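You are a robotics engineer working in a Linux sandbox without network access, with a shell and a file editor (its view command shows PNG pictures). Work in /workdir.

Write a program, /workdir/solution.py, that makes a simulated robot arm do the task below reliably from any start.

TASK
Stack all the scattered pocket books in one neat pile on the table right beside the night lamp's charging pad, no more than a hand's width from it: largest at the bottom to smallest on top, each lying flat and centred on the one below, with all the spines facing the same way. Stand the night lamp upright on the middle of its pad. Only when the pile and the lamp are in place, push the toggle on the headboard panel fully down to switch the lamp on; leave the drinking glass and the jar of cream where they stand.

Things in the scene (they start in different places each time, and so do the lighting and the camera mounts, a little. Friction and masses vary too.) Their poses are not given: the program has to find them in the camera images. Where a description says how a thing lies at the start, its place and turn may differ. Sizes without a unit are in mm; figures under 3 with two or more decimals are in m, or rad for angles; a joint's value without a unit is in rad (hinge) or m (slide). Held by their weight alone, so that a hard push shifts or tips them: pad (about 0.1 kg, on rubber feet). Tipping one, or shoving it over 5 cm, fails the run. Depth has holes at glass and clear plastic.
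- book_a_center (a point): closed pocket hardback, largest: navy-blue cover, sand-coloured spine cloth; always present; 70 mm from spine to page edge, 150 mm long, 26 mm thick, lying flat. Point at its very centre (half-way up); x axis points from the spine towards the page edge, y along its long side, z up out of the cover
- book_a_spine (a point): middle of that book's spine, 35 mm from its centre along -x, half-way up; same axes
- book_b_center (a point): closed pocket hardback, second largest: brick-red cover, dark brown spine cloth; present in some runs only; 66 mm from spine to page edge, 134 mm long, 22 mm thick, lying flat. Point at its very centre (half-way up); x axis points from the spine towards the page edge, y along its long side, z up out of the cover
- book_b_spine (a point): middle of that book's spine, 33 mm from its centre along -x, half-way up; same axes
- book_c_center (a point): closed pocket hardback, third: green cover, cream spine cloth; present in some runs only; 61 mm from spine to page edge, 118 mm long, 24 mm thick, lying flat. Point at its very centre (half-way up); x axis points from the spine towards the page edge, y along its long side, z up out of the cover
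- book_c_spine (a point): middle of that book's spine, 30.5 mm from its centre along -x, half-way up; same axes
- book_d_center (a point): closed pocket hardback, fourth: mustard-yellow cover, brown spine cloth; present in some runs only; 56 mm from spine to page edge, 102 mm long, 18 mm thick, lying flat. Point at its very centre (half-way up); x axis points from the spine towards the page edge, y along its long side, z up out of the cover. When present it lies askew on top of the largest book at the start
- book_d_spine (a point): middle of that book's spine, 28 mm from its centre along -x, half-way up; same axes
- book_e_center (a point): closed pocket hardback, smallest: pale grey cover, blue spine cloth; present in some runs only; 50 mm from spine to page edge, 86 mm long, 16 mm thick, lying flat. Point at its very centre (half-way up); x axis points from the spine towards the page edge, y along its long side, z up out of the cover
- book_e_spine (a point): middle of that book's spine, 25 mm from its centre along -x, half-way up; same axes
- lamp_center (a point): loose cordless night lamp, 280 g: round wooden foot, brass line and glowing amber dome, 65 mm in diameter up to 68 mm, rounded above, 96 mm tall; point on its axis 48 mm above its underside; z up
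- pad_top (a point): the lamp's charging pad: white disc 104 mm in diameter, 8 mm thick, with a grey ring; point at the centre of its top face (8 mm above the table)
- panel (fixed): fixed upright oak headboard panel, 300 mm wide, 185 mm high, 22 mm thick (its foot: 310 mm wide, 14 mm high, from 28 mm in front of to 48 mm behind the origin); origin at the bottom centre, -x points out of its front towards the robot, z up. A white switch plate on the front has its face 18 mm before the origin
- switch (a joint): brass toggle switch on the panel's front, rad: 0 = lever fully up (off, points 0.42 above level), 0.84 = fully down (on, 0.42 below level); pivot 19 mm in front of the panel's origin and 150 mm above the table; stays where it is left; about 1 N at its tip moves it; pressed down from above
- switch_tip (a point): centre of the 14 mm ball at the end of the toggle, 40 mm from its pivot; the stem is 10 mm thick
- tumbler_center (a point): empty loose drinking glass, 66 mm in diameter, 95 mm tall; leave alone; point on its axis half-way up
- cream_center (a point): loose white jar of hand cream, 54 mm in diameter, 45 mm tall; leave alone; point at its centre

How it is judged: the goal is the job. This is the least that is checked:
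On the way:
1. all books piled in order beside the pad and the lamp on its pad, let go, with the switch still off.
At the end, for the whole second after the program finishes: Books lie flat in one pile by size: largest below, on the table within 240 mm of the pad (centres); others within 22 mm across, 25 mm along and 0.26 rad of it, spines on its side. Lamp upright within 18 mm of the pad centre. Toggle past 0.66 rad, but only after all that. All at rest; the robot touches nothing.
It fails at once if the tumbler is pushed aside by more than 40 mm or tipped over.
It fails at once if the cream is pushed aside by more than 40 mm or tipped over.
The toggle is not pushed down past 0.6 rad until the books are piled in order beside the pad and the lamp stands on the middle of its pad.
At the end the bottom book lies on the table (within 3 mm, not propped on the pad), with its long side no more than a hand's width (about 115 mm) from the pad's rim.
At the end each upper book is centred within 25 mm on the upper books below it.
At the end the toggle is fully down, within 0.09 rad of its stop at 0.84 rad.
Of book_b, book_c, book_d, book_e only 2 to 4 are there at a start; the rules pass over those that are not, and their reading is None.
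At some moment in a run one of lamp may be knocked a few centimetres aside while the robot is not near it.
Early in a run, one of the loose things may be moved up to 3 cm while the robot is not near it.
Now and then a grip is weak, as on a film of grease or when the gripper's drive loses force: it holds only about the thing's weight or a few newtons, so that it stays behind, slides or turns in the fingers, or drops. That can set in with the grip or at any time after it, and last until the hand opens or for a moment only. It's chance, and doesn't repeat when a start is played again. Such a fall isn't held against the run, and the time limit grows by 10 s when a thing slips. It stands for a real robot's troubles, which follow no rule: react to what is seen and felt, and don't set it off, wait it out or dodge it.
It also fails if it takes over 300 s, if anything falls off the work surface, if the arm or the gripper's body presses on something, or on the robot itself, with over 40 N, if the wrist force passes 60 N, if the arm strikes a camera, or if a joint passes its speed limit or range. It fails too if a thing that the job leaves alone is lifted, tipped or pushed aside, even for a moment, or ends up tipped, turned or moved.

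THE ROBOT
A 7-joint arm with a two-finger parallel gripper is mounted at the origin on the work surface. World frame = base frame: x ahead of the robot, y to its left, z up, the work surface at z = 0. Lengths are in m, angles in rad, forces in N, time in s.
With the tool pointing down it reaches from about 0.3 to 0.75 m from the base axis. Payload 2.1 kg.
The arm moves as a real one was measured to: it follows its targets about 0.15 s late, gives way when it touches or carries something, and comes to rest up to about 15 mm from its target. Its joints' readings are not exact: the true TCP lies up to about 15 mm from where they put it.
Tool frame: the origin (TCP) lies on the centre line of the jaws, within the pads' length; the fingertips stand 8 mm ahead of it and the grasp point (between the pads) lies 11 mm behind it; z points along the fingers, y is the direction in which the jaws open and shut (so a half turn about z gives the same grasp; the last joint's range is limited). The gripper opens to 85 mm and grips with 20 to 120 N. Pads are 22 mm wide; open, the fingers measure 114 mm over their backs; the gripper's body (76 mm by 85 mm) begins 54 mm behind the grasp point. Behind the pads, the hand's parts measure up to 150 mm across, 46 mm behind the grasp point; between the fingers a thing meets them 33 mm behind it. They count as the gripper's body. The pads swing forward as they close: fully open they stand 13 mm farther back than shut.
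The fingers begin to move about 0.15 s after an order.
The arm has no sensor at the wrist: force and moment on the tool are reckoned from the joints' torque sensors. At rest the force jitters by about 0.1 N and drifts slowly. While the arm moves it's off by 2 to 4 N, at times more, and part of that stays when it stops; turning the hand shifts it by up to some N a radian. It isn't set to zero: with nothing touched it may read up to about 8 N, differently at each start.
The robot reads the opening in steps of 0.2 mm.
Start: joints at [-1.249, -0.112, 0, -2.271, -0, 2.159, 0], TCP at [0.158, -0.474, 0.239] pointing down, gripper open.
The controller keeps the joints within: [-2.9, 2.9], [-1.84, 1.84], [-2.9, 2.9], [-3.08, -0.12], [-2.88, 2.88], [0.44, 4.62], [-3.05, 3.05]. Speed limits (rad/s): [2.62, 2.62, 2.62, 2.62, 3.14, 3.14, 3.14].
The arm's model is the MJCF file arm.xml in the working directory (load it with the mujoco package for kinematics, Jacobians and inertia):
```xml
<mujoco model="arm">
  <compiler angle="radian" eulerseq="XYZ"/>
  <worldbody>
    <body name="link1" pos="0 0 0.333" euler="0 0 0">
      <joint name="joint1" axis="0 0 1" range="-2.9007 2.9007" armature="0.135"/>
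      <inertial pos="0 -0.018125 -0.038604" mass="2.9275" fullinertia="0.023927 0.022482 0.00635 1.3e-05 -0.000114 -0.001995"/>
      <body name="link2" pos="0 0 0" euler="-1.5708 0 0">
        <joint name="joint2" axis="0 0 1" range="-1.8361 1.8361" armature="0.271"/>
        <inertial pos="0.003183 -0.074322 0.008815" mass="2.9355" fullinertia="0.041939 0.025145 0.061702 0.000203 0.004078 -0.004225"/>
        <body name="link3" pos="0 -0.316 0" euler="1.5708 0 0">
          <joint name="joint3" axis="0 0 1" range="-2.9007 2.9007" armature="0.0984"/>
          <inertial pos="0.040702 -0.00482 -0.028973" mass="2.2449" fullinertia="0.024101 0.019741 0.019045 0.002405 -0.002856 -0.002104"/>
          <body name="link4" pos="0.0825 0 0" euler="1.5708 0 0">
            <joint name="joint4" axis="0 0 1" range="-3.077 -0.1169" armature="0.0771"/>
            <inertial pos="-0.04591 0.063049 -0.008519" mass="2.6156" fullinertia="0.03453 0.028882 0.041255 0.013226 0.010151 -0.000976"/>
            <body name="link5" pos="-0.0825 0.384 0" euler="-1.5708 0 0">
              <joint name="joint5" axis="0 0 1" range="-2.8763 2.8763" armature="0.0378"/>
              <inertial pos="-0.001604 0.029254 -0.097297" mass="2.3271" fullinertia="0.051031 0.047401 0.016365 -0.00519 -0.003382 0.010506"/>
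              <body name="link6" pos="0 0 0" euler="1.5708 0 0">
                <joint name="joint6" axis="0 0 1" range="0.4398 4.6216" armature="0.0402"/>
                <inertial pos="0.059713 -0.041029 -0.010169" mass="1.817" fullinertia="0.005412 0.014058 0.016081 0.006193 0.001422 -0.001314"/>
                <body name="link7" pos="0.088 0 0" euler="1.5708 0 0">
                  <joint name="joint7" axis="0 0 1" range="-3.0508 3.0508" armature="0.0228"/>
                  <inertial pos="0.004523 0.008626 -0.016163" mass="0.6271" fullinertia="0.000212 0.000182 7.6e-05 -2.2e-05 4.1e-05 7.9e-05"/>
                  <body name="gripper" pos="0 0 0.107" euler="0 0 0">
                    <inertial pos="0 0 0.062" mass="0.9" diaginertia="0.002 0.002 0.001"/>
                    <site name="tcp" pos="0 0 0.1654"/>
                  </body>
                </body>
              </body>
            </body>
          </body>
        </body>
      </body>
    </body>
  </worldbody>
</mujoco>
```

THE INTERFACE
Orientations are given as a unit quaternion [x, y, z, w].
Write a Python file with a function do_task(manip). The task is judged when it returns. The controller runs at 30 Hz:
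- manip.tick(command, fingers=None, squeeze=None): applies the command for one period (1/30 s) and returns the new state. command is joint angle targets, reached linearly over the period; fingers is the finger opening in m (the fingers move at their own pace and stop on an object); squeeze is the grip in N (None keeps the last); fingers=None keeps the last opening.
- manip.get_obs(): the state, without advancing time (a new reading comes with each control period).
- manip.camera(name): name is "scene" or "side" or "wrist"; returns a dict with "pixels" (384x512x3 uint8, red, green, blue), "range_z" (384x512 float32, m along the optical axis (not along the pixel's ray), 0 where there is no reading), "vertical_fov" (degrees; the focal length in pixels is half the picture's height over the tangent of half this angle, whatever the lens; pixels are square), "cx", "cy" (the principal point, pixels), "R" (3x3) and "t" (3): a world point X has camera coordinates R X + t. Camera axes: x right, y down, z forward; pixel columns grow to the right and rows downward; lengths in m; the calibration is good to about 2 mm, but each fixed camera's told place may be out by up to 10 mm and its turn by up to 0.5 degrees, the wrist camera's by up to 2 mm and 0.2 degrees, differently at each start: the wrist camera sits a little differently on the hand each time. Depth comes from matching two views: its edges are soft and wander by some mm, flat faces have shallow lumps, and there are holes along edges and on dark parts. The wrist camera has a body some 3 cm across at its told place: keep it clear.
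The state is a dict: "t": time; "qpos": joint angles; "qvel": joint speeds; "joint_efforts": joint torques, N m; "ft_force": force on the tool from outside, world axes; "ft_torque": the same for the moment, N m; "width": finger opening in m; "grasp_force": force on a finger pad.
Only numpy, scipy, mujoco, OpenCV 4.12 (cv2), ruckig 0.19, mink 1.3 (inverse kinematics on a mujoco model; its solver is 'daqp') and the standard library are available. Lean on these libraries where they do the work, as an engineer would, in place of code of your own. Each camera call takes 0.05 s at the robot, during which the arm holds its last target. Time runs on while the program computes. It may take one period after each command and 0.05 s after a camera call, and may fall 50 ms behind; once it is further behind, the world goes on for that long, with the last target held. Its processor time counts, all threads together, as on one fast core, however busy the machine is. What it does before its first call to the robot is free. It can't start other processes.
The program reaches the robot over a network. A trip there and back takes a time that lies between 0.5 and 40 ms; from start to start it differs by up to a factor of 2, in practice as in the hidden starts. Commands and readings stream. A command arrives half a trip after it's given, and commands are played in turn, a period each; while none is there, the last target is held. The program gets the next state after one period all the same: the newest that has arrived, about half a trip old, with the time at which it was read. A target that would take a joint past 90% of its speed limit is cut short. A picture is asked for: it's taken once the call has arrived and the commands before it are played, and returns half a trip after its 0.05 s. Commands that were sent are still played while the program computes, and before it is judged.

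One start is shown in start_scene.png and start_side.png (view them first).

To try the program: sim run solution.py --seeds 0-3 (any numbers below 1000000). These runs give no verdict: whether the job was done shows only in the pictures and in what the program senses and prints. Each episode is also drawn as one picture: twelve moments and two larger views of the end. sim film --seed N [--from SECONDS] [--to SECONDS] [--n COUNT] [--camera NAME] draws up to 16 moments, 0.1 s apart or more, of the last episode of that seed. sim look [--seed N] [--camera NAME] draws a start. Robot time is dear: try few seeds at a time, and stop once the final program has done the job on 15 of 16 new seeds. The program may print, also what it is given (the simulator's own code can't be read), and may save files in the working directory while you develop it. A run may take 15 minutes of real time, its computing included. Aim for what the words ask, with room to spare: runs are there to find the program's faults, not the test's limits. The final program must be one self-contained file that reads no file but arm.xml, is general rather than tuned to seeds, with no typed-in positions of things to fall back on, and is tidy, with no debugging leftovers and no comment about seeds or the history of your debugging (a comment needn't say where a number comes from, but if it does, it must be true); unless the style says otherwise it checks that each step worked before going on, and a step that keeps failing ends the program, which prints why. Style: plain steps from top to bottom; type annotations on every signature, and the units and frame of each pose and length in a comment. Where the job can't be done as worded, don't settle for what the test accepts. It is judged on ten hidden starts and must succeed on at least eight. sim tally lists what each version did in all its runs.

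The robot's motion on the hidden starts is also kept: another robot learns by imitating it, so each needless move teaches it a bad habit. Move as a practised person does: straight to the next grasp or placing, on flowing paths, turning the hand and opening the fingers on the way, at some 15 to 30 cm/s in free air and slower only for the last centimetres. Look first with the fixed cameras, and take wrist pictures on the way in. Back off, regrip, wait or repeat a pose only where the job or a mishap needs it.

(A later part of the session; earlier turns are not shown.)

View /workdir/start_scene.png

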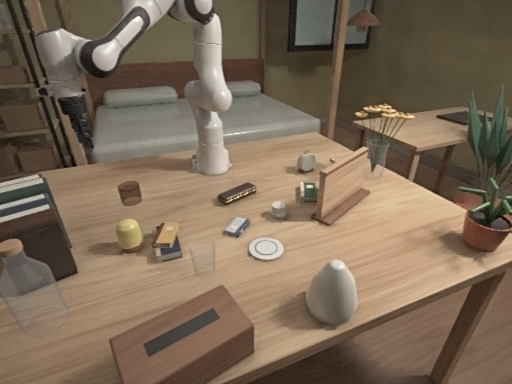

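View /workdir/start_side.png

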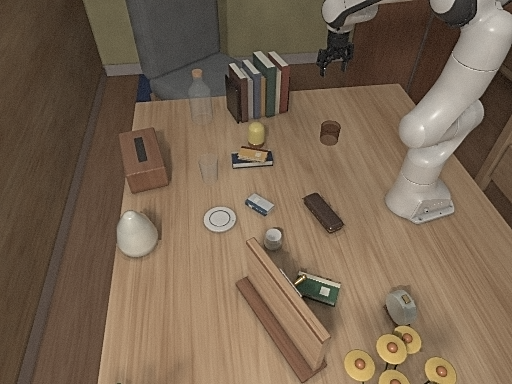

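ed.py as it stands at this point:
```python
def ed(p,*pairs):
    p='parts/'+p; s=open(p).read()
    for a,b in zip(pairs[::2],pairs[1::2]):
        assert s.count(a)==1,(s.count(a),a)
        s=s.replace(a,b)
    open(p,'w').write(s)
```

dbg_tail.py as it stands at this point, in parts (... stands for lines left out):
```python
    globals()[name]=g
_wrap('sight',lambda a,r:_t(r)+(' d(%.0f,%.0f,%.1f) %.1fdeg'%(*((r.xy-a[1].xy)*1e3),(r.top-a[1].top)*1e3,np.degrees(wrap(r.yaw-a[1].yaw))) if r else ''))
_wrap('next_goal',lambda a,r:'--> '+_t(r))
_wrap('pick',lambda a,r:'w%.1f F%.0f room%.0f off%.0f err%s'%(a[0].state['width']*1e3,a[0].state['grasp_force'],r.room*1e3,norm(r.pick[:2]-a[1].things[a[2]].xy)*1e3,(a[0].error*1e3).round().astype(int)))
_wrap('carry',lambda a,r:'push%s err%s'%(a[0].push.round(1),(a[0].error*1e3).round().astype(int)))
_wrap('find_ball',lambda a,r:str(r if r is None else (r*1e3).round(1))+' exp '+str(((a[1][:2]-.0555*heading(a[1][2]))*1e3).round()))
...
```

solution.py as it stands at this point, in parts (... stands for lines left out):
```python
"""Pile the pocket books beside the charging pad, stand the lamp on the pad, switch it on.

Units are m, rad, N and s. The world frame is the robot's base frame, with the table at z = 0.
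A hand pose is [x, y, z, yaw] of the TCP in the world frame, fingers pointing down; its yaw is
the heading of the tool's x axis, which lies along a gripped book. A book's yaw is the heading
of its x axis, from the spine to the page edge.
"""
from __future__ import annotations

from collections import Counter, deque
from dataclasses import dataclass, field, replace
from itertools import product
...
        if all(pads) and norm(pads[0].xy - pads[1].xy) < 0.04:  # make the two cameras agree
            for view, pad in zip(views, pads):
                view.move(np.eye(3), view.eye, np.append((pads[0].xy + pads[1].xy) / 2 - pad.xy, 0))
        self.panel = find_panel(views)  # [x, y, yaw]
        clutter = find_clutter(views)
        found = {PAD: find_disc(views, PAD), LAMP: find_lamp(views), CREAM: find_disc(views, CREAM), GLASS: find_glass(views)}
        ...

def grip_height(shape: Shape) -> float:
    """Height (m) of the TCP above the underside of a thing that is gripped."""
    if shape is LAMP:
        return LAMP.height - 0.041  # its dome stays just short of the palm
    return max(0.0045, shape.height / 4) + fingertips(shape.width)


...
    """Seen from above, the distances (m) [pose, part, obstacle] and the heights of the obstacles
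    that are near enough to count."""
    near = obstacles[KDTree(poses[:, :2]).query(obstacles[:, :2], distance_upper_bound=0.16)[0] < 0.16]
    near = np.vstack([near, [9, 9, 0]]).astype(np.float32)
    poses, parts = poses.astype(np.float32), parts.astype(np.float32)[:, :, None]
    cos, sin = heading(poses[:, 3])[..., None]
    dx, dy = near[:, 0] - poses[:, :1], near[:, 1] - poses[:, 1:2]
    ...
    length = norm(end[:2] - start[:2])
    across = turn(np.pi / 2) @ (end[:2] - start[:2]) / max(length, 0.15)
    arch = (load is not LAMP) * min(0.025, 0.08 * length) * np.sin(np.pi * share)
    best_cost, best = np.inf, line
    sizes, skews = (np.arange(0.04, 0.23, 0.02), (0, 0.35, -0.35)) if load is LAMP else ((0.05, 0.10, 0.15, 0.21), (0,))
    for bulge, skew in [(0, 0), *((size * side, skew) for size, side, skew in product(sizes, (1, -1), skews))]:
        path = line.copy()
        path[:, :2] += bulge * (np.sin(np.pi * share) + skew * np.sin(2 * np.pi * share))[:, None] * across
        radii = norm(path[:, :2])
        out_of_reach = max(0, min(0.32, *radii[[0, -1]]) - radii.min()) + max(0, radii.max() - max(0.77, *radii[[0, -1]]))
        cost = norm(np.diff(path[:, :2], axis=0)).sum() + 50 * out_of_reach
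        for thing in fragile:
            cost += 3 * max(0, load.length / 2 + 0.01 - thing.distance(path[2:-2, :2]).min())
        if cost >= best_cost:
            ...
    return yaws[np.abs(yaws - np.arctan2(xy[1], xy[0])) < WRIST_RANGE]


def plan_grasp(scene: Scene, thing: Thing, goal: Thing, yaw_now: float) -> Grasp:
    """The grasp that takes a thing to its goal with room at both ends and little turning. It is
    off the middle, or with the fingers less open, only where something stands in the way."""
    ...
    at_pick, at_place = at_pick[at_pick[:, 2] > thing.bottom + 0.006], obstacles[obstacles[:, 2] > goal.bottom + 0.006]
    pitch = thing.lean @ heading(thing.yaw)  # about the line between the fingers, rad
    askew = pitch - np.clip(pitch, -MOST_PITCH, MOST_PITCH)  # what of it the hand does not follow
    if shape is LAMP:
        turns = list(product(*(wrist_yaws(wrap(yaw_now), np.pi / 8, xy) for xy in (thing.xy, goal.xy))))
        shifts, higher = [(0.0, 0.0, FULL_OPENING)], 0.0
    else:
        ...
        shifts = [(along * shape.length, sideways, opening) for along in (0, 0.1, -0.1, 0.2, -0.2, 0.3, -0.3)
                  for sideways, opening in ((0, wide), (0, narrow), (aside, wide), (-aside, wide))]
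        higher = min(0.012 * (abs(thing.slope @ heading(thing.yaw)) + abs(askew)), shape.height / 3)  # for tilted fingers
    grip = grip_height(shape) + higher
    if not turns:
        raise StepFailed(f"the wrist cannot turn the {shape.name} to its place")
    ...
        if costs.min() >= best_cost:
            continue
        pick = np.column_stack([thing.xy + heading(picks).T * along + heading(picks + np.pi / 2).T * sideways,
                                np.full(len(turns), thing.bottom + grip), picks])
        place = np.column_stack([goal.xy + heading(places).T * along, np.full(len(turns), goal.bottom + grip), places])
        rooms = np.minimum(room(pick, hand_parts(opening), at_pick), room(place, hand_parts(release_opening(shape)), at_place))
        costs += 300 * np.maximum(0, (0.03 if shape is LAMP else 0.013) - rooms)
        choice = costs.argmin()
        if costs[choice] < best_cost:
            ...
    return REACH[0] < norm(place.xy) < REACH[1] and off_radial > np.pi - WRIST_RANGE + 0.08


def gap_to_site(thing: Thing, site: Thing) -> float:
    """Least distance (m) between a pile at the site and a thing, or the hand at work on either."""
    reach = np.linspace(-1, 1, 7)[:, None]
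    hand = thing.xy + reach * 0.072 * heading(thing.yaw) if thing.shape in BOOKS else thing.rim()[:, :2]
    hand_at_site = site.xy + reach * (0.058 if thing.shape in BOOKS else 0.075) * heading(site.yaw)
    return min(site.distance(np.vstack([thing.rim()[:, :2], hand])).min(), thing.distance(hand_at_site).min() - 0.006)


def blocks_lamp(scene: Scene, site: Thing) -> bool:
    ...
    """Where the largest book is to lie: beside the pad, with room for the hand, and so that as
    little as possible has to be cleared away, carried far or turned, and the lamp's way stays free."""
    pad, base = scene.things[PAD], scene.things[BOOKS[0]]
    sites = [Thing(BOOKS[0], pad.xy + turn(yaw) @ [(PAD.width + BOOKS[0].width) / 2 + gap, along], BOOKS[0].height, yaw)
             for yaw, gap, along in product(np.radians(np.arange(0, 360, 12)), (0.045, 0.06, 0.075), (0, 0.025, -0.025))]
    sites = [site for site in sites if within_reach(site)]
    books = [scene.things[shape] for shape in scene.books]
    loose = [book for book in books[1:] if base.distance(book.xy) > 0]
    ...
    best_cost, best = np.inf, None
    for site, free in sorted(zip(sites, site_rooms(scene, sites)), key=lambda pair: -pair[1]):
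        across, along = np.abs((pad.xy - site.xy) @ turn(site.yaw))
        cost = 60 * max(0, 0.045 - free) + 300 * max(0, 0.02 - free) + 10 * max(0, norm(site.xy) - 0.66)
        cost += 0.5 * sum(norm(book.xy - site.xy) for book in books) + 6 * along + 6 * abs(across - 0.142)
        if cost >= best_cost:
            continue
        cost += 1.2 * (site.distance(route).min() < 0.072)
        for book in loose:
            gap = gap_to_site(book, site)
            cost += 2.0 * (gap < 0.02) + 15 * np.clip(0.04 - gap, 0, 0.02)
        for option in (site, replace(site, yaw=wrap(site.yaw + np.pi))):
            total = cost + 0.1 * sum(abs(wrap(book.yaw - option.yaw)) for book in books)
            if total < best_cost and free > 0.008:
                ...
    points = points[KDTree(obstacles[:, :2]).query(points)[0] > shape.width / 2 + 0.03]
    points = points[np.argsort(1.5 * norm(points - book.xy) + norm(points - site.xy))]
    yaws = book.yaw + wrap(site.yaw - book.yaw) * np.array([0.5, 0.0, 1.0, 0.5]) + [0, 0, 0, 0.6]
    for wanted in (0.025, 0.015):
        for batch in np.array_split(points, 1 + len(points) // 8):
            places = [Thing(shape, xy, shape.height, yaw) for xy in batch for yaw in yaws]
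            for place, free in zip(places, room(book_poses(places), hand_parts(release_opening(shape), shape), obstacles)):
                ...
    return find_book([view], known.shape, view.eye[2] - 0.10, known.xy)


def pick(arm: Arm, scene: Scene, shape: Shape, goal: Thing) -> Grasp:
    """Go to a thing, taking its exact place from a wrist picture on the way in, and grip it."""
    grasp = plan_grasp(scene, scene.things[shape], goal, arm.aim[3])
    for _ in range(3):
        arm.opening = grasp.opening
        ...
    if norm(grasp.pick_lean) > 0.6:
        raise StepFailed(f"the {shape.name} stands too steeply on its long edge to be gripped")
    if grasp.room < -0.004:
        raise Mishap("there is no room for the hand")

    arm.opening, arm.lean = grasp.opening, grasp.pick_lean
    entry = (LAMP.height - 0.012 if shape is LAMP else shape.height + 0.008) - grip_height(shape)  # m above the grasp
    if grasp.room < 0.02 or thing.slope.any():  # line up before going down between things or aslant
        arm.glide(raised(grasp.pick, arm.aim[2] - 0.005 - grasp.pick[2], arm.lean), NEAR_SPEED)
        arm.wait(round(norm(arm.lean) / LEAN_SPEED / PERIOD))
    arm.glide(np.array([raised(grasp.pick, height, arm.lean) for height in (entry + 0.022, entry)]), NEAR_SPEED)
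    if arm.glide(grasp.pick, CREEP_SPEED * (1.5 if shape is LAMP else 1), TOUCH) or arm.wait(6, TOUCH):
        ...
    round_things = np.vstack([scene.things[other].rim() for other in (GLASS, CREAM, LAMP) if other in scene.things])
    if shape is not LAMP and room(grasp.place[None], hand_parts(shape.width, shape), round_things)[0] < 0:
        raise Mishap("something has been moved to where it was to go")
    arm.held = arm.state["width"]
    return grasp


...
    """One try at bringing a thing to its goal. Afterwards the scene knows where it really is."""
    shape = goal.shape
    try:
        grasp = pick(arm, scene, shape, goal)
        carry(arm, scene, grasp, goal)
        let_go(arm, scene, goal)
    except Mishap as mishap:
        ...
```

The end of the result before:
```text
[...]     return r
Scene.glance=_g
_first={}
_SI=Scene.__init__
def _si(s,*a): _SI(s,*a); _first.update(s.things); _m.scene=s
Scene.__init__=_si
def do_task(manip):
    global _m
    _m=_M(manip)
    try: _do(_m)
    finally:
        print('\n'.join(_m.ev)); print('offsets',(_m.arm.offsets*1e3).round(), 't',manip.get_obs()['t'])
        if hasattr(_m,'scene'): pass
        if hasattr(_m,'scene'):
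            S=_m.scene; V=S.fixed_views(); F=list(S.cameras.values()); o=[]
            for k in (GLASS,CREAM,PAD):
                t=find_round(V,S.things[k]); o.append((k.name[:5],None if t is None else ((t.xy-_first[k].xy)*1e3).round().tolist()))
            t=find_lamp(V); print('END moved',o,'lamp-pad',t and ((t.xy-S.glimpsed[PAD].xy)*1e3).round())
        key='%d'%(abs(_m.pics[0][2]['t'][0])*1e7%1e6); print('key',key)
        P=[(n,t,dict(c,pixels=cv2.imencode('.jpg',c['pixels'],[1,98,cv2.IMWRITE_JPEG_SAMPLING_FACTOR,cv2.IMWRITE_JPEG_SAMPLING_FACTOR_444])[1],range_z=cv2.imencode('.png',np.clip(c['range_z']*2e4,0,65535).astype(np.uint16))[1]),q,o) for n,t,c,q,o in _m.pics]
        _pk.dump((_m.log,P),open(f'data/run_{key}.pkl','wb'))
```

```bash
cd /workdir; sed -n 60,140p parts/4_world.py; awk 'length>120{print FILENAME": "FNR": "$0}' parts/*.py; cat tp.py; python -m pyflakes solution.py
```

```text
        """World points (m) on the tops of everything but the things named."""
        return np.vstack([self.clutter, self.panel_points,
                          *(thing.rim() for shape, thing in self.things.items() if shape not in without)])

    def fixed_views(self) -> list[View]:
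        """Fresh pictures from the fixed cameras, with their poses as corrected in the survey."""
        views = []
        for name, first in self.cameras.items():
            view = View({**self.manip.camera(name), "R": first.rotation, "t": -first.rotation @ first.eye}, FIXED_NOISE, 2)
            view.keep(in_area(view.points) & (view.points[:, 2] > 0.004))
            view.white = first.white
            views.append(view)
        return views

    def seen_close(self, shape: Shape) -> bool:
        """Whether more is known of a thing's place than the fixed cameras tell."""
        return self.things[shape] is not self.glimpsed[shape]

    def glance(self, without: Sequence[Shape] = ()) -> set[Shape]:
        """See with the fixed cameras whether the lamp, the glass, the jar or the pad has been moved.
        Returns those that were in sight."""
        views, in_sight = self.fixed_views(), set()
        for shape in (LAMP, GLASS, CREAM, PAD):
            if shape in self.things and shape not in without:
                seen = find_round(views, self.things[shape])
                if seen is not None and seen.score > 0.7 * self.glimpsed[shape].score:
                    in_sight.add(shape)
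                    if norm(seen.xy - self.glimpsed[shape].xy) > 0.010:
                        self.things[shape] = self.glimpsed[shape] = seen
        return in_sight

    def refine(self, view: View, around: Array, without: Sequence[Shape] = ()) -> None:
        """Take from a wrist picture the places of the round things around a world point (m), and
        forget clutter where it shows none."""
        self.clutter = self.clutter[~view.sees_past(self.clutter[None] - [0, 0, 0.012])[0][0]]
        for shape in (LAMP, GLASS, CREAM, PAD):
            if shape in self.things and shape not in without and self.things[shape].distance(around) < 0.12:
                seen = find_round([view], self.things[shape])
                if seen is not None and seen.score > 0.3:
                    self.things[shape] = seen


def in_area(points: Array) -> Array:
    """Which world points (m) are on or over the part of the table that is looked at."""
    middle, size = np.mean(AREA, axis=1), np.ptp(AREA, axis=1)
    return (np.abs(points[:, :2] - middle) < size / 2).all(axis=1) & (np.abs(points[:, 2] - 0.2) < 0.25)


def level(view: View) -> None:
    """Correct a fixed camera's tilt and height so that it shows the table at z = 0."""
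    middle = np.mean(AREA, axis=1)
    for _ in range(2):
        plane = view.find_table(middle)
        if plane is None:
            raise StepFailed("a fixed camera does not show the table")
        rotation = Rotation.from_rotvec([-plane[1], plane[0], 0]).as_matrix()
        height = (rotation @ (np.append(middle, plane[2]) - view.eye) + view.eye)[2]
        view.move(rotation, view.eye, np.array([0, 0, -height]))


def find_round(views: Sequence[View], known: Thing) -> Thing | None:
    """A round thing's place near where it was known to be."""
    if known.shape is LAMP:
        return find_lamp(views, known.xy)
    return find_glass(views, known.xy) if known.shape is GLASS else find_disc(views, known.shape, known.xy)


# --------------------------------------------------------------------------------------- planning

WRIST_RANGE = 2.93  # rad that the last joint is turned to either side
MOST_PITCH = 0.40  # rad that the hand pitches to follow a leaning book; the rest is made up on setting it down
REACH = (0.34, 0.72)  # m from the base's axis, for places to put books


@dataclass(frozen=True, eq=False)
class Grasp:
    """How to take a thing and put it down."""
    pick: Array  # hand pose
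    place: Array  # hand pose
    pick_lean: Array  # of the hand, as for Thing.lean
    place_lean: Array
parts/2_vision.py: 42:         plane, on = fit_plane(self.points[low], origin, np.quantile(self.points[low, 2], 0.3), self.noise * np.array([10, 6, 4, 2, 2]))
parts/2_vision.py: 242:     outline = KDTree(np.column_stack([np.interp(np.linspace(0, 5, 300), range(6), values) for values in (radii, heights)]))
parts/3_arm.py: 77:             change = mink.solve_ik(self.planned, [self.tcp_task, self.elbow_task], 1.0, "daqp", 1e-6, limits=self.limits)
parts/3_arm.py: 112:         self.aims.append(np.append(self.aim, self.lean - to_go * max(0.0, 1 - LEAN_SPEED * PERIOD / (norm(to_go) + 1e-9))))
parts/4_world.py: 23:         found = {PAD: find_disc(views, PAD), LAMP: find_lamp(views), CREAM: find_disc(views, CREAM), GLASS: find_glass(views)}
parts/4_world.py: 31:         clutter = clutter[box_distance((clutter[:, :2] - self.panel[:2]) @ turn(self.panel[2]) + [0.015, 0], 0.07, 0.17) > 0]
parts/4_world.py: 68:             view = View({**self.manip.camera(name), "R": first.rotation, "t": -first.rotation @ first.eye}, FIXED_NOISE, 2)
parts/4_world.py: 204:         out_of_reach = max(0, min(0.32, *radii[[0, -1]]) - radii.min()) + max(0, radii.max() - max(0.77, *radii[[0, -1]]))
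parts/4_world.py: 267:         higher = min(0.012 * (abs(thing.slope @ heading(thing.yaw)) + abs(askew)), shape.height / 3)  # for tilted fingers
parts/4_world.py: 274:         costs = np.abs(picks - yaw_now) + np.abs(places - picks) + 40 * abs(along) + 30 * (abs(sideways) + shifts[0][2] - opening)
parts/4_world.py: 280:         rooms = np.minimum(room(pick, hand_parts(opening), at_pick), room(place, hand_parts(release_opening(shape)), at_place))
parts/4_world.py: 339:              for yaw, gap, along in product(np.radians(np.arange(0, 360, 12)), (0.045, 0.06, 0.075), (0, 0.025, -0.025))]
parts/4_world.py: 367:     obstacles = np.vstack([scene.obstacles([shape]), full_pile(scene, site).rim(), replace(scene.things[PAD], top=LAMP.height).rim()])
parts/4_world.py: 376:             for place, free in zip(places, room(book_poses(places), hand_parts(release_opening(shape), shape), obstacles)):
parts/5_task.py: 116:         scene.glimpsed[LAMP] = replace(scene.glimpsed[LAMP], xy=scene.glimpsed[PAD].xy + thing.xy - scene.things[PAD].xy)
parts/5_task.py: 161:     return norm(thing.xy - goal.xy) < slack and abs(thing.top - goal.top) < 0.005 and norm(thing.slope) < 0.05 and not turned
import pickle,time,sys,numpy as np,cv2
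import solution as S
from solution import *
np.set_printoptions(precision=3,suppress=True,linewidth=200)
class M:
    def __init__(s,d): s.d=d
    def get_obs(s): return s.d['obs']
    def camera(s,n): return s.d[n]
I=[]
f=lambda p:(np.c_[p[:,1]+.6,p[:,0]-.15]*400).astype(np.int32)
for s in range(int(sys.argv[1]),int(sys.argv[2])):
    m=M(pickle.load(open(f'data/s{s}.pkl','rb'))); arm=Arm(m); t0=time.process_time(); sc=Scene(m,arm); t1=time.process_time(); site=choose_site(sc); t2=time.process_time(); sc.glance(); t3=time.process_time()
    im=np.full((304,504,3),40,np.uint8)
    for p,c in zip(f(np.vstack([sc.clutter,sc.panel_points])),np.vstack([sc.clutter,sc.panel_points])): cv2.circle(im,p,2,(80,80,int(min(255,80+c[2]*900))),-1)
    for t in sc.things.values(): cv2.polylines(im,[f(t.rim()[:-1])],True,t.shape.colour[::-1] if t.shape is not BOOKS[0] else (255,80,80),2)
    cv2.polylines(im,[f(site.rim()[:-1])],True,(0,255,0),1); cv2.putText(im,str(s),(5,20),0,.6,(255,255,255))
    out=[]; sco=' '.join('%.2f'%sc.things[b].score if b in sc.things else ' -- ' for b in BOOKS); tm=0
    for k in range(12):
        t4=time.process_time(); g=next_goal(sc,site)
        if g is None: break
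        gr=plan_grasp(sc,sc.things[g.shape],g,arm.aim[3]); p0=plan_path(sc.obstacles(),arm.aim,raised(gr.pick,.1),.085); tm=max(tm,(time.process_time()-t4)*(k>0))
        l=.022 if g.shape is LAMP else .035; p=plan_path(sc.obstacles([g.shape]),raised(gr.pick,l),raised(gr.place,l),g.shape.width,g.shape,[sc.things[o] for o in (GLASS,CREAM,LAMP) if o is not g.shape])
        cv2.polylines(im,[f(p)],False,(200,200,0),1)
        out.append('%s r%.0f o%.0f z%.0f'%(g.shape.name[:3],gr.room*1e3,norm(gr.pick[:2]-sc.things[g.shape].xy)*1e3,p[:,2].max()*1e3))
        sc.things[g.shape]=replace(g); arm.aim=raised(gr.place,.09)
    print(s,sco,'| %.2f %.2f %.2f %.3f'%(t1-t0,t2-t1,t3-t2,tm),out); I.append(im)
cv2.imwrite('m.png',np.vstack([np.hstack(I[i:i+4]) for i in range(0,min(len(I),24),4)]))
```

```bash
cd /workdir; python - <<'E'
from ed import ed
ed('1_head.py',
'''A hand pose is [x, y, z, yaw] of the TCP in the world frame, fingers pointing down; its yaw is
the heading of the tool's x axis, which lies along a gripped book. A book's yaw is the heading
of its x axis, from the spine to the page edge.
''','''A hand pose is [x, y, z, yaw] of the TCP in the world frame, fingers pointing down; its yaw is
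the heading of the tool's x axis, which lies along a gripped book. A book's yaw is the heading
of its x axis, from the spine to the page edge. A lean is a level rotation vector (x, y; world)
away from upright; the hand leans only to follow a thing that has come to rest aslant.

The steps of the job are in the last section, from do_task upwards.
''')
ed('2_vision.py',
'''        plane, on = fit_plane(self.points[low], origin, np.quantile(self.points[low, 2], 0.3), self.noise * np.array([10, 6, 4, 2, 2]))
''','''        bands = self.noise * np.array([10, 6, 4, 2, 2])  # m
        plane, on = fit_plane(self.points[low], origin, np.quantile(self.points[low, 2], 0.3), bands)
''',
'''    outline = KDTree(np.column_stack([np.interp(np.linspace(0, 5, 300), range(6), values) for values in (radii, heights)]))
''','''    along = np.linspace(0, len(heights) - 1, 300)
    outline = KDTree(np.column_stack([np.interp(along, range(len(heights)), values) for values in (radii, heights)]))
''')
ed('3_arm.py',
'''        for _ in range(2):
            change = mink.solve_ik(self.planned, [self.tcp_task, self.elbow_task], 1.0, "daqp", 1e-6, limits=self.limits)
''','''        tasks = [self.tcp_task, self.elbow_task]
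        for _ in range(2):
            change = mink.solve_ik(self.planned, tasks, 1.0, "daqp", 1e-6, limits=self.limits)
''',
'''        self.aims.append(np.append(self.aim, self.lean - to_go * max(0.0, 1 - LEAN_SPEED * PERIOD / (norm(to_go) + 1e-9))))
''','''        to_go *= max(0.0, 1 - LEAN_SPEED * PERIOD / (norm(to_go) + 1e-9))
        self.aims.append(np.append(self.aim, self.lean - to_go))
''')
ed('4_world.py',
'''        found = {PAD: find_disc(views, PAD), LAMP: find_lamp(views), CREAM: find_disc(views, CREAM), GLASS: find_glass(views)}
''','''        found = {PAD: find_disc(views, PAD), LAMP: find_lamp(views),
                 CREAM: find_disc(views, CREAM), GLASS: find_glass(views)}
''',
'''        clutter = clutter[box_distance((clutter[:, :2] - self.panel[:2]) @ turn(self.panel[2]) + [0.015, 0], 0.07, 0.17) > 0]
        self.clutter = clutter  # tops of the other things on the table, world, m
''','''        from_panel = (clutter[:, :2] - self.panel[:2]) @ turn(self.panel[2])  # panel's frame, m
        self.clutter = clutter[box_distance(from_panel + [0.015, 0], 0.07, 0.17) > 0]  # other things' tops, world, m
''',
'''        self.panel = find_panel(views)  # [x, y, yaw]''','''        self.panel = find_panel(views)  # its origin and yaw: world, m and rad''',
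'''            view = View({**self.manip.camera(name), "R": first.rotation, "t": -first.rotation @ first.eye}, FIXED_NOISE, 2)
''','''            picture = {**self.manip.camera(name), "R": first.rotation, "t": -first.rotation @ first.eye}
            view = View(picture, FIXED_NOISE, 2)
''',
'''    near = np.vstack([near, [9, 9, 0]]).astype(np.float32)
''','''    near = np.vstack([near, [9, 9, 0]]).astype(np.float32)  # with a far one, so that it is never empty
''',
'''        radii = norm(path[:, :2])
        out_of_reach = max(0, min(0.32, *radii[[0, -1]]) - radii.min()) + max(0, radii.max() - max(0.77, *radii[[0, -1]]))
        cost = norm(np.diff(path[:, :2], axis=0)).sum() + 50 * out_of_reach
''','''        radii = norm(path[:, :2])
        out_of_reach = max(0, nearest - radii.min()) + max(0, radii.max() - farthest)
        cost = norm(np.diff(path[:, :2], axis=0)).sum() + 50 * out_of_reach  # as m of path
''',
'''    best_cost, best = np.inf, line
    sizes, skews = (np.arange(0.04, 0.23, 0.02), (0, 0.35, -0.35)) if load is LAMP else ((0.05, 0.10, 0.15, 0.21), (0,))
''','''    end_radii = norm(line[[0, -1], :2])
    nearest, farthest = min(0.32, *end_radii), max(0.77, *end_radii)  # m from the base's axis
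    if load is LAMP:
        sizes, skews = np.arange(0.04, 0.23, 0.02), (0, 0.35, -0.35)  # of the bulges to try: m, share of that
    else:
        sizes, skews = (0.05, 0.10, 0.15, 0.21), (0,)
    best_cost, best = np.inf, line
''',
'''def plan_grasp(scene''','''def grasp_yaws(thing: Thing, goal: Thing, yaw_now: float) -> Array:
    """The pairs of hand yaws (world, rad) with which a thing can be taken and put at its goal."""
    if thing.shape is LAMP:
        pairs = list(product(*(wrist_yaws(wrap(yaw_now), np.pi / 8, xy) for xy in (thing.xy, goal.xy))))
    else:
        pairs = [(pick, place) for pick in wrist_yaws(thing.yaw + np.pi / 2, np.pi, thing.xy)
                 for place in wrist_yaws(wrap(pick + goal.yaw - thing.yaw), 2 * np.pi, goal.xy)]
    if not pairs:
        raise StepFailed(f"the wrist cannot turn the {thing.shape.name} to its place")
    return np.array(pairs)


def grasp_shifts(shape: Shape) -> list[tuple[float, float, float]]:
    """The ways to come in on a thing, the best first: the hand's shift from its middle along the
    tool's x and y axes, and the fingers' opening (m)."""
    if shape is LAMP:
        return [(0.0, 0.0, FULL_OPENING)]
    wide, narrow = min(FULL_OPENING, shape.width + 0.022), shape.width + 0.012
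    aside = (wide - narrow) / 2
    return [(along * shape.length, sideways, opening) for along in (0, 0.1, -0.1, 0.2, -0.2, 0.3, -0.3)
            for sideways, opening in ((0, wide), (0, narrow), (aside, wide), (-aside, wide))]


def plan_grasp(scene''',
'''    if shape is LAMP:
        turns = list(product(*(wrist_yaws(wrap(yaw_now), np.pi / 8, xy) for xy in (thing.xy, goal.xy))))
        shifts, higher = [(0.0, 0.0, FULL_OPENING)], 0.0
    else:
        turns = [(pick, place) for pick in wrist_yaws(thing.yaw + np.pi / 2, np.pi, thing.xy)
                 for place in wrist_yaws(wrap(pick + goal.yaw - thing.yaw), 2 * np.pi, goal.xy)]
        wide, narrow = min(FULL_OPENING, shape.width + 0.022), shape.width + 0.012
        aside = (wide - narrow) / 2
        shifts = [(along * shape.length, sideways, opening) for along in (0, 0.1, -0.1, 0.2, -0.2, 0.3, -0.3)
                  for sideways, opening in ((0, wide), (0, narrow), (aside, wide), (-aside, wide))]
        higher = min(0.012 * (abs(thing.slope @ heading(thing.yaw)) + abs(askew)), shape.height / 3)  # for tilted fingers
    grip = grip_height(shape) + higher
    if not turns:
        raise StepFailed(f"the wrist cannot turn the {shape.name} to its place")
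    picks, places = np.array(turns).T
    best_cost, best = np.inf, None
    for along, sideways, opening in shifts:
        costs = np.abs(picks - yaw_now) + np.abs(places - picks) + 40 * abs(along) + 30 * (abs(sideways) + shifts[0][2] - opening)
''','''    grip = grip_height(shape)
    if shape is not LAMP:  # tilted fingers must stay higher
        grip += min(0.012 * (abs(thing.slope @ heading(thing.yaw)) + abs(askew)), shape.height / 3)
    picks, places = grasp_yaws(thing, goal, yaw_now).T
    shifts = grasp_shifts(shape)
    best_cost, best = np.inf, None
    for along, sideways, opening in shifts:
        costs = np.abs(picks - yaw_now) + np.abs(places - picks)  # as rad of turning
        costs += 40 * abs(along) + 30 * (abs(sideways) + shifts[0][2] - opening)
''',
'''                                np.full(len(turns), thing.bottom + grip), picks])
        place = np.column_stack([goal.xy + heading(places).T * along, np.full(len(turns), goal.bottom + grip), places])
        rooms = np.minimum(room(pick, hand_parts(opening), at_pick), room(place, hand_parts(release_opening(shape)), at_place))
''','''                                np.full(len(picks), thing.bottom + grip), picks])
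        place = np.column_stack([goal.xy + heading(places).T * along, np.full(len(picks), goal.bottom + grip), places])
        rooms = np.minimum(room(pick, hand_parts(opening), at_pick),
                           room(place, hand_parts(release_opening(shape)), at_place))
''',
'''def gap_to_site(thing: Thing, site: Thing) -> float:
    """Least distance (m) between a pile at the site and a thing, or the hand at work on either."""
    reach = np.linspace(-1, 1, 7)[:, None]
    hand = thing.xy + reach * 0.072 * heading(thing.yaw) if thing.shape in BOOKS else thing.rim()[:, :2]
    hand_at_site = site.xy + reach * (0.058 if thing.shape in BOOKS else 0.075) * heading(site.yaw)
    return min(site.distance(np.vstack([thing.rim()[:, :2], hand])).min(), thing.distance(hand_at_site).min() - 0.006)
''','''def gap_to_site(book: Thing, site: Thing) -> float:
    """Least distance (m) between a pile at the site and a book, or the hand at work on either."""
    span = np.linspace(-1, 1, 7)[:, None]
    hand_at_book = book.xy + span * 0.072 * heading(book.yaw)
    hand_at_site = site.xy + span * 0.058 * heading(site.yaw)
    return min(site.distance(np.vstack([book.rim()[:, :2], hand_at_book])).min(),
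               book.distance(hand_at_site).min() - 0.006)
''',
'''    sites = [Thing(BOOKS[0], pad.xy + turn(yaw) @ [(PAD.width + BOOKS[0].width) / 2 + gap, along], BOOKS[0].height, yaw)
             for yaw, gap, along in product(np.radians(np.arange(0, 360, 12)), (0.045, 0.06, 0.075), (0, 0.025, -0.025))]
''','''    distances = (PAD.width + BOOKS[0].width) / 2 + np.array([0.045, 0.06, 0.075])  # between the middles, m
    sites = [Thing(BOOKS[0], pad.xy + turn(yaw) @ [across, along], BOOKS[0].height, yaw)
             for yaw, across, along in product(np.radians(np.arange(0, 360, 12)), distances, (0, 0.025, -0.025))]
''',
'''        cost = 60 * max(0, 0.045 - free) + 300 * max(0, 0.02 - free) + 10 * max(0, norm(site.xy) - 0.66)
        cost += 0.5 * sum(norm(book.xy - site.xy) for book in books) + 6 * along + 6 * abs(across - 0.142)
''','''        cost = 60 * max(0, 0.045 - free) + 300 * max(0, 0.02 - free)  # little room
        cost += 10 * max(0, norm(site.xy) - 0.66) + 0.5 * sum(norm(book.xy - site.xy) for book in books)  # far
        cost += 6 * along + 6 * abs(across - 0.142)  # not squarely beside the pad
''',
'''        cost += 1.2 * (site.distance(route).min() < 0.072)
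''','''        cost += 1.2 * (site.distance(route).min() < 0.072)  # in the lamp's way
''',
'''            cost += 2.0 * (gap < 0.02) + 15 * np.clip(0.04 - gap, 0, 0.02)
''','''            cost += 2.0 * (gap < 0.02) + 15 * np.clip(0.04 - gap, 0, 0.02)  # a book to clear away, or nearly
''',
'''    obstacles = np.vstack([scene.obstacles([shape]), full_pile(scene, site).rim(), replace(scene.things[PAD], top=LAMP.height).rim()])
''','''    to_come = full_pile(scene, site), replace(scene.things[PAD], top=LAMP.height)
    obstacles = np.vstack([scene.obstacles([shape]), *(thing.rim() for thing in to_come)])
    parts = hand_parts(release_opening(shape), shape)
''',
'''    for wanted in (0.025, 0.015):
''','''    for wanted in (0.025, 0.015):  # m of room
''',
'''room(book_poses(places), hand_parts(release_opening(shape), shape), obstacles)):''','''room(book_poses(places), parts, obstacles)):''')
ed('5_task.py',
'''def pick(arm: Arm, scene: Scene, shape: Shape, goal: Thing) -> Grasp:
    """Go to a thing, taking its exact place from a wrist picture on the way in, and grip it."""
    grasp =''','''def approach(arm: Arm, scene: Scene, goal: Thing) -> Grasp:
    """Go to above the thing that is bound for the goal, taking its exact place from a wrist picture
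    on the way in. Returns how to grip it."""
    shape = goal.shape
    grasp =''',
'''        raise Mishap("there is no room for the hand")

    arm.opening''','''        raise Mishap("there is no room for the hand")
    return grasp


def grip(arm: Arm, scene: Scene, grasp: Grasp, shape: Shape) -> None:
    """Go down over a thing, close the fingers, and check that they hold it and its goal is still free."""
    arm.opening''',
'''grasp.room < 0.02 or thing.slope.any():''','''grasp.room < 0.02 or scene.things[shape].slope.any():''',
'''    arm.held = arm.state["width"]
    return grasp
''','''    arm.held = arm.state["width"]
''',
'''        grasp = pick(arm, scene, shape, goal)
''','''        grasp = approach(arm, scene, goal)
        grip(arm, scene, grasp, shape)
''',
'''    if shape is LAMP:
        scene.glimpsed[LAMP] = replace(scene.glimpsed[LAMP], xy=scene.glimpsed[PAD].xy + thing.xy - scene.things[PAD].xy)
''','''    if shape is LAMP:  # where the fixed cameras should see it from now on
        off_centre = thing.xy - scene.things[PAD].xy
        scene.glimpsed[LAMP] = replace(scene.glimpsed[LAMP], xy=scene.glimpsed[PAD].xy + off_centre)
''',
'''    return norm(thing.xy - goal.xy) < slack and abs(thing.top - goal.top) < 0.005 and norm(thing.slope) < 0.05 and not turned
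''','''    flat = abs(thing.top - goal.top) < 0.005 and norm(thing.slope) < 0.05
    return norm(thing.xy - goal.xy) < slack and flat and not turned
''')
E
sed -i 's/    grip = grip_height(shape)$/    height = grip_height(shape)/; s/        grip += min(0.012/        height += min(0.012/; s/bottom + grip), /bottom + height), /' parts/4_world.py
python - <<'E'
s=open('/workdir/dbg_tail.py').read()
s=s.replace("""_wrap('pick',lambda a,r:'w%.1f F%.0f room%.0f off%.0f err%s'%(a[0].state['width']*1e3,a[0].state['grasp_force'],r.room*1e3,norm(r.pick[:2]-a[1].things[a[2]].xy)*1e3,""","""_wrap('grip',lambda a,r:'w%.1f F%.0f room%.0f off%.0f err%s'%(a[0].state['width']*1e3,a[0].state['grasp_force'],a[2].room*1e3,norm(a[2].pick[:2]-a[1].things[a[3]].xy)*1e3,""")
open('/workdir/dbg_tail.py','w').write(s)
E
cat parts/*.py > solution.py; awk 'length>120{print FNR": "$0}' solution.py; grep -n "def plan_grasp" -A40 solution.py
python - <<'E'
import ast,re
s=open('/workdir/solution.py').read(); t=ast.parse(s)
for n in ast.walk(t):
    if isinstance(n,ast.FunctionDef):
        if n.returns is None or any(a.annotation is None and a.arg!='self' for a in n.args.args): print('ann',n.name)
        if not ast.get_docstring(n): print('doc',n.name)
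for w in set(re.findall(r'[A-Za-z_]\w+',s)):
    if len(re.findall(r'\b'+w+r'\b',s))==1 and (w.isupper() or re.search(r'(def|import|class) [^\n(]*\b'+w+r'\b',s)): print('once',w)
E
export OPENBLAS_NUM_THREADS=1; python tp.py 0 36
```

```text
991:         place = np.column_stack([goal.xy + heading(places).T * along, np.full(len(picks), goal.bottom + height), places])
967:def plan_grasp(scene: Scene, thing: Thing, goal: Thing, yaw_now: float) -> Grasp:
968-    """The grasp that takes a thing to its goal with room at both ends and little turning. It is
969-    off the middle, or with the fingers less open, only where something stands in the way."""
970-    shape = thing.shape
971-    # Plan as if the thing lay level, with its surroundings turned about the middle of its top.
972-    pivot, tilt = np.append(thing.xy, thing.top), leaning(thing.lean)
973-    obstacles = scene.obstacles([shape])
974-    at_pick = (obstacles - pivot) @ tilt + pivot
975-    at_pick, at_place = at_pick[at_pick[:, 2] > thing.bottom + 0.006], obstacles[obstacles[:, 2] > goal.bottom + 0.006]
976-    pitch = thing.lean @ heading(thing.yaw)  # about the line between the fingers, rad
977-    askew = pitch - np.clip(pitch, -MOST_PITCH, MOST_PITCH)  # what of it the hand does not follow
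978-    height = grip_height(shape)
979-    if shape is not LAMP:  # tilted fingers must stay higher
980-        height += min(0.012 * (abs(thing.slope @ heading(thing.yaw)) + abs(askew)), shape.height / 3)
981-    picks, places = grasp_yaws(thing, goal, yaw_now).T
982-    shifts = grasp_shifts(shape)
983-    best_cost, best = np.inf, None
984-    for along, sideways, opening in shifts:
985-        costs = np.abs(picks - yaw_now) + np.abs(places - picks)  # as rad of turning
986-        costs += 40 * abs(along) + 30 * (abs(sideways) + shifts[0][2] - opening)
987-        if costs.min() >= best_cost:
988-            continue
989-        pick = np.column_stack([thing.xy + heading(picks).T * along + heading(picks + np.pi / 2).T * sideways,
990-                                np.full(len(picks), thing.bottom + height), picks])
991-        place = np.column_stack([goal.xy + heading(places).T * along, np.full(len(picks), goal.bottom + height), places])
992-        rooms = np.minimum(room(pick, hand_parts(opening), at_pick),
993-                           room(place, hand_parts(release_opening(shape)), at_place))
994-        costs += 300 * np.maximum(0, (0.03 if shape is LAMP else 0.013) - rooms)
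995-        choice = costs.argmin()
996-        if costs[choice] < best_cost:
997-            pose = np.append(tilt @ (pick[choice, :3] - pivot) + pivot, picks[choice])
998-            leans = thing.lean - askew * heading(thing.yaw), -askew * heading(goal.yaw)
999-            best_cost, best = costs[choice], Grasp(pose, place[choice], *leans, opening, rooms[choice])
1000-    return best
1001-
1002-
1003-def release_opening(shape: Shape) -> float:
1004-    """How far (m) the fingers open to let go of a thing."""
1005-    return min(FULL_OPENING, shape.width + 0.018)
1006-
1007-
doc __init__
once annotations
once SO3
once INTER_LINEAR
once numpy
once SE3
once DIST_WELSCH
0 0.31 0.58 0.62 0.60 0.56 | 0.55 0.09 0.03 0.015 ['yel r31 o0 z69', 'nav r23 o0 z58', 'red r60 o0 z80', 'gre r33 o0 z97', 'yel r31 o0 z115', 'gre r57 o0 z134', 'lam r32 o0 z85']
1 0.33  --  0.64 0.60 0.67 | 0.86 0.10 0.06 0.062 ['yel r49 o0 z69', 'nav r38 o0 z64', 'gre r50 o0 z83', 'yel r44 o0 z93', 'gre r44 o0 z113', 'lam r35 o0 z85']
2 0.36  --  0.55 0.56 0.58 | 0.76 0.12 0.06 0.108 ['yel r32 o0 z68', 'nav r23 o0 z52', 'gre r47 o0 z82', 'yel r31 o0 z93', 'gre r-1 o5 z113', 'lam r30 o0 z85']
3 0.33 0.58  --  0.62 0.51 | 0.97 0.15 0.07 0.126 ['yel r21 o0 z69', 'nav r22 o30 z50', 'red r60 o0 z72', 'yel r44 o0 z92', 'gre r54 o0 z111', 'lam r60 o0 z85']
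4 0.26 0.64  --  0.54  --  | 0.97 0.13 0.06 0.147 ['yel r37 o0 z67', 'nav r11 o0 z66', 'red r60 o0 z73', 'yel r38 o0 z91', 'lam r25 o0 z85']
5 0.34 0.58 0.65 0.51 0.66 | 0.45 0.10 0.03 0.042 ['yel r33 o0 z131', 'nav r23 o0 z74', 'red r38 o0 z80', 'gre r14 o12 z95', 'yel r32 o0 z131', 'gre r18 o0 z134', 'lam r32 o0 z85']
6 0.24 0.46  --  0.57 0.47 | 0.53 0.10 0.03 0.095 ['yel r25 o0 z69', 'nav r18 o30 z62', 'red r39 o0 z80', 'yel r40 o0 z95', 'gre r6 o5 z111', 'lam r28 o0 z85']
7 0.34  --  0.66 0.65 0.56 | 0.47 0.06 0.03 0.015 ['yel r18 o0 z73', 'nav r13 o0 z79', 'gre r56 o0 z75', 'yel r32 o0 z93', 'gre r37 o0 z113', 'lam r42 o0 z85']
8 0.22 0.47 0.66 0.49 0.56 | 0.49 0.11 0.04 0.076 ['yel r55 o0 z67', 'nav r15 o0 z66', 'red r43 o0 z80', 'gre r33 o0 z91', 'yel r60 o0 z115', 'gre r60 o0 z134', 'lam r32 o0 z85']
9 0.31 0.54 0.64 0.54 0.53 | 0.47 0.12 0.04 0.072 ['yel r21 o0 z70', 'nav r15 o0 z129', 'red r60 o0 z73', 'gre r47 o0 z97', 'yel r25 o0 z115', 'gre r43 o0 z134', 'lam r32 o0 z85']
10 0.21 0.50 0.61 0.55 0.44 | 0.50 0.09 0.04 0.074 ['yel r30 o0 z81', 'nav r38 o0 z66', 'red r23 o0 z74', 'gre r51 o0 z97', 'yel r43 o0 z115', 'gre r50 o0 z134', 'lam r32 o0 z85']
11 0.32 0.55 0.70 0.62 0.52 | 0.51 0.17 0.05 0.143 ['yel r31 o0 z69', 'nav r22 o0 z53', 'red r14 o0 z81', 'gre r24 o0 z94', 'yel r60 o0 z115', 'gre r60 o0 z134', 'lam r24 o0 z85']
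12 0.33 0.60 0.74 0.58 0.60 | 0.60 0.11 0.04 0.039 ['yel r40 o0 z68', 'nav r23 o0 z66', 'red r60 o0 z79', 'gre r6 o5 z91', 'yel r60 o0 z115', 'gre r52 o0 z134', 'lam r43 o0 z85']
13 0.35 0.52 0.69 0.66 0.58 | 0.45 0.11 0.03 0.040 ['yel r29 o0 z69', 'nav r24 o0 z55', 'red r20 o0 z80', 'gre r54 o0 z97', 'yel r27 o0 z115', 'gre r44 o0 z134', 'lam r47 o0 z85']
14 0.27 0.63  --  0.55  --  | 0.47 0.06 0.03 0.032 ['yel r15 o5 z70', 'nav r2 o45 z56', 'lam r60 o0 z95', 'red r40 o0 z77', 'yel r43 o0 z91']
15 0.34  --  0.64 0.61 0.61 | 0.48 0.08 0.03 0.067 ['yel r38 o0 z67', 'nav r16 o15 z47', 'gre r23 o0 z81', 'yel r60 o0 z93', 'gre r19 o0 z112', 'lam r48 o0 z85']
16 0.52 0.55 0.69  --   --  | 0.87 0.19 0.06 0.019 ['nav r23 o0 z66', 'red r60 o0 z80', 'gre r25 o0 z91', 'lam r29 o0 z85']
17 0.28 0.63  --  0.59 0.57 | 0.77 0.17 0.07 0.028 ['yel r31 o0 z70', 'nav r23 o0 z63', 'red r25 o0 z80', 'yel r30 o0 z96', 'gre r48 o0 z110', 'lam r48 o0 z85']
18 0.25 0.64 0.47 0.58 0.54 | 0.56 0.14 0.03 0.039 ['yel r27 o0 z69', 'nav r24 o0 z66', 'red r55 o0 z79', 'gre r23 o12 z97', 'yel r60 o0 z115', 'gre r60 o0 z134', 'lam r32 o0 z85']
19 0.36 0.56 0.67 0.58 0.56 | 0.48 0.12 0.04 0.033 ['yel r41 o0 z68', 'nav r23 o0 z57', 'red r34 o0 z81', 'gre r14 o0 z93', 'yel r41 o0 z115', 'gre r28 o0 z134', 'lam r32 o0 z85']
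20 0.31 0.63 0.65 0.57 0.67 | 0.55 0.10 0.03 0.022 ['yel r45 o0 z67', 'nav r18 o0 z60', 'red r46 o0 z80', 'gre r43 o0 z97', 'yel r35 o0 z115', 'gre r9 o26 z134', 'lam r44 o0 z85']
21 0.31 0.49 0.71 0.57 0.61 | 0.48 0.04 0.04 0.022 ['yel r32 o0 z67', 'nav r17 o0 z65', 'red r31 o0 z70', 'gre r60 o0 z91', 'yel r48 o0 z115', 'gre r13 o10 z134', 'lam r32 o0 z85']
22 0.22 0.47 0.59 0.59 0.48 | 0.53 0.13 0.04 0.045 ['yel r35 o0 z70', 'nav r38 o0 z60', 'red r43 o0 z71', 'gre r51 o0 z97', 'yel r50 o0 z115', 'gre r27 o0 z134', 'lam r47 o0 z85']
23 0.55  --  0.66  --  0.49 | 0.53 0.10 0.04 0.009 ['nav r38 o0 z65', 'gre r60 o0 z73', 'gre r34 o0 z95', 'lam r32 o0 z85']
24 0.61 0.55  --   --  0.54 | 0.59 0.13 0.04 0.009 ['nav r14 o1 z45', 'red r60 o0 z73', 'gre r50 o0 z95', 'lam r31 o0 z85']
25 0.27 0.52 0.64 0.62 0.49 | 0.90 0.16 0.05 0.080 ['yel r38 o0 z70', 'nav r31 o0 z52', 'red r60 o0 z74', 'gre r60 o0 z97', 'yel r51 o0 z115', 'gre r15 o5 z134', 'lam r47 o0 z85']
26 0.25 0.53 0.61 0.55 0.54 | 0.95 0.15 0.07 0.132 ['yel r43 o0 z68', 'red r16 o0 z52', 'gre r57 o0 z48', 'lam r60 o0 z91', 'nav r16 o15 z66', 'red r39 o0 z69', 'gre r41 o0 z92', 'yel r56 o0 z115', 'gre r36 o0 z134']
27 0.36 0.67 0.70 0.49  --  | 0.61 0.07 0.03 0.037 ['yel r33 o0 z68', 'nav r15 o0 z66', 'red r60 o0 z73', 'gre r60 o0 z94', 'yel r60 o0 z115', 'lam r50 o0 z85']
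28 0.27 0.63 0.65 0.59 0.58 | 0.47 0.10 0.03 0.086 ['yel r28 o0 z68', 'gre r14 o5 z54', 'red r22 o0 z46', 'lam r33 o0 z99', 'nav r38 o0 z76', 'red r39 o0 z70', 'gre r24 o0 z91', 'yel r38 o0 z115', 'gre r51 o0 z134']
29 0.30 0.59 0.69 0.67 0.53 | 0.47 0.07 0.03 0.040 ['yel r54 o0 z70', 'nav r37 o0 z52', 'red r52 o0 z80', 'gre r15 o36 z92', 'yel r54 o0 z115', 'gre r56 o0 z134', 'lam r60 o0 z85']
30 0.32 0.52  --  0.62  --  | 0.50 0.07 0.05 0.030 ['yel r35 o0 z75', 'nav r13 o0 z58', 'red r8 o4 z80', 'yel r59 o0 z95', 'lam r60 o0 z85']
31 0.25 0.59 0.59 0.54 0.47 | 0.48 0.10 0.03 0.034 ['yel r12 o5 z71', 'nav r19 o0 z79', 'red r50 o0 z71', 'gre r21 o0 z92', 'yel r60 o0 z115', 'gre r21 o0 z134', 'lam r32 o0 z85']
32 0.29 0.65  --  0.62 0.53 | 0.92 0.14 0.07 0.164 ['yel r55 o0 z70', 'lam r35 o0 z99', 'nav r38 o0 z52', 'red r40 o0 z81', 'yel r43 o0 z91', 'gre r54 o0 z110']
33 0.24 0.61 0.57 0.65 0.58 | 1.01 0.19 0.06 0.092 ['yel r29 o0 z67', 'nav r31 o0 z50', 'red r60 o0 z80', 'gre r60 o0 z94', 'yel r41 o0 z115', 'gre r60 o0 z134', 'lam r47 o0 z85']
34 0.46 0.52  --   --  0.42 | 0.91 0.09 0.05 0.047 ['nav r38 o0 z58', 'red r11 o40 z79', 'gre r36 o0 z98', 'lam r59 o0 z85']
35 0.41 0.60 0.71 0.53 0.60 | 0.95 0.17 0.07 0.116 ['yel r59 o0 z67', 'nav r28 o0 z44', 'red r58 o0 z72', 'gre r15 o5 z97', 'yel r50 o0 z115', 'gre r60 o0 z134', 'lam r47 o0 z85']
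```

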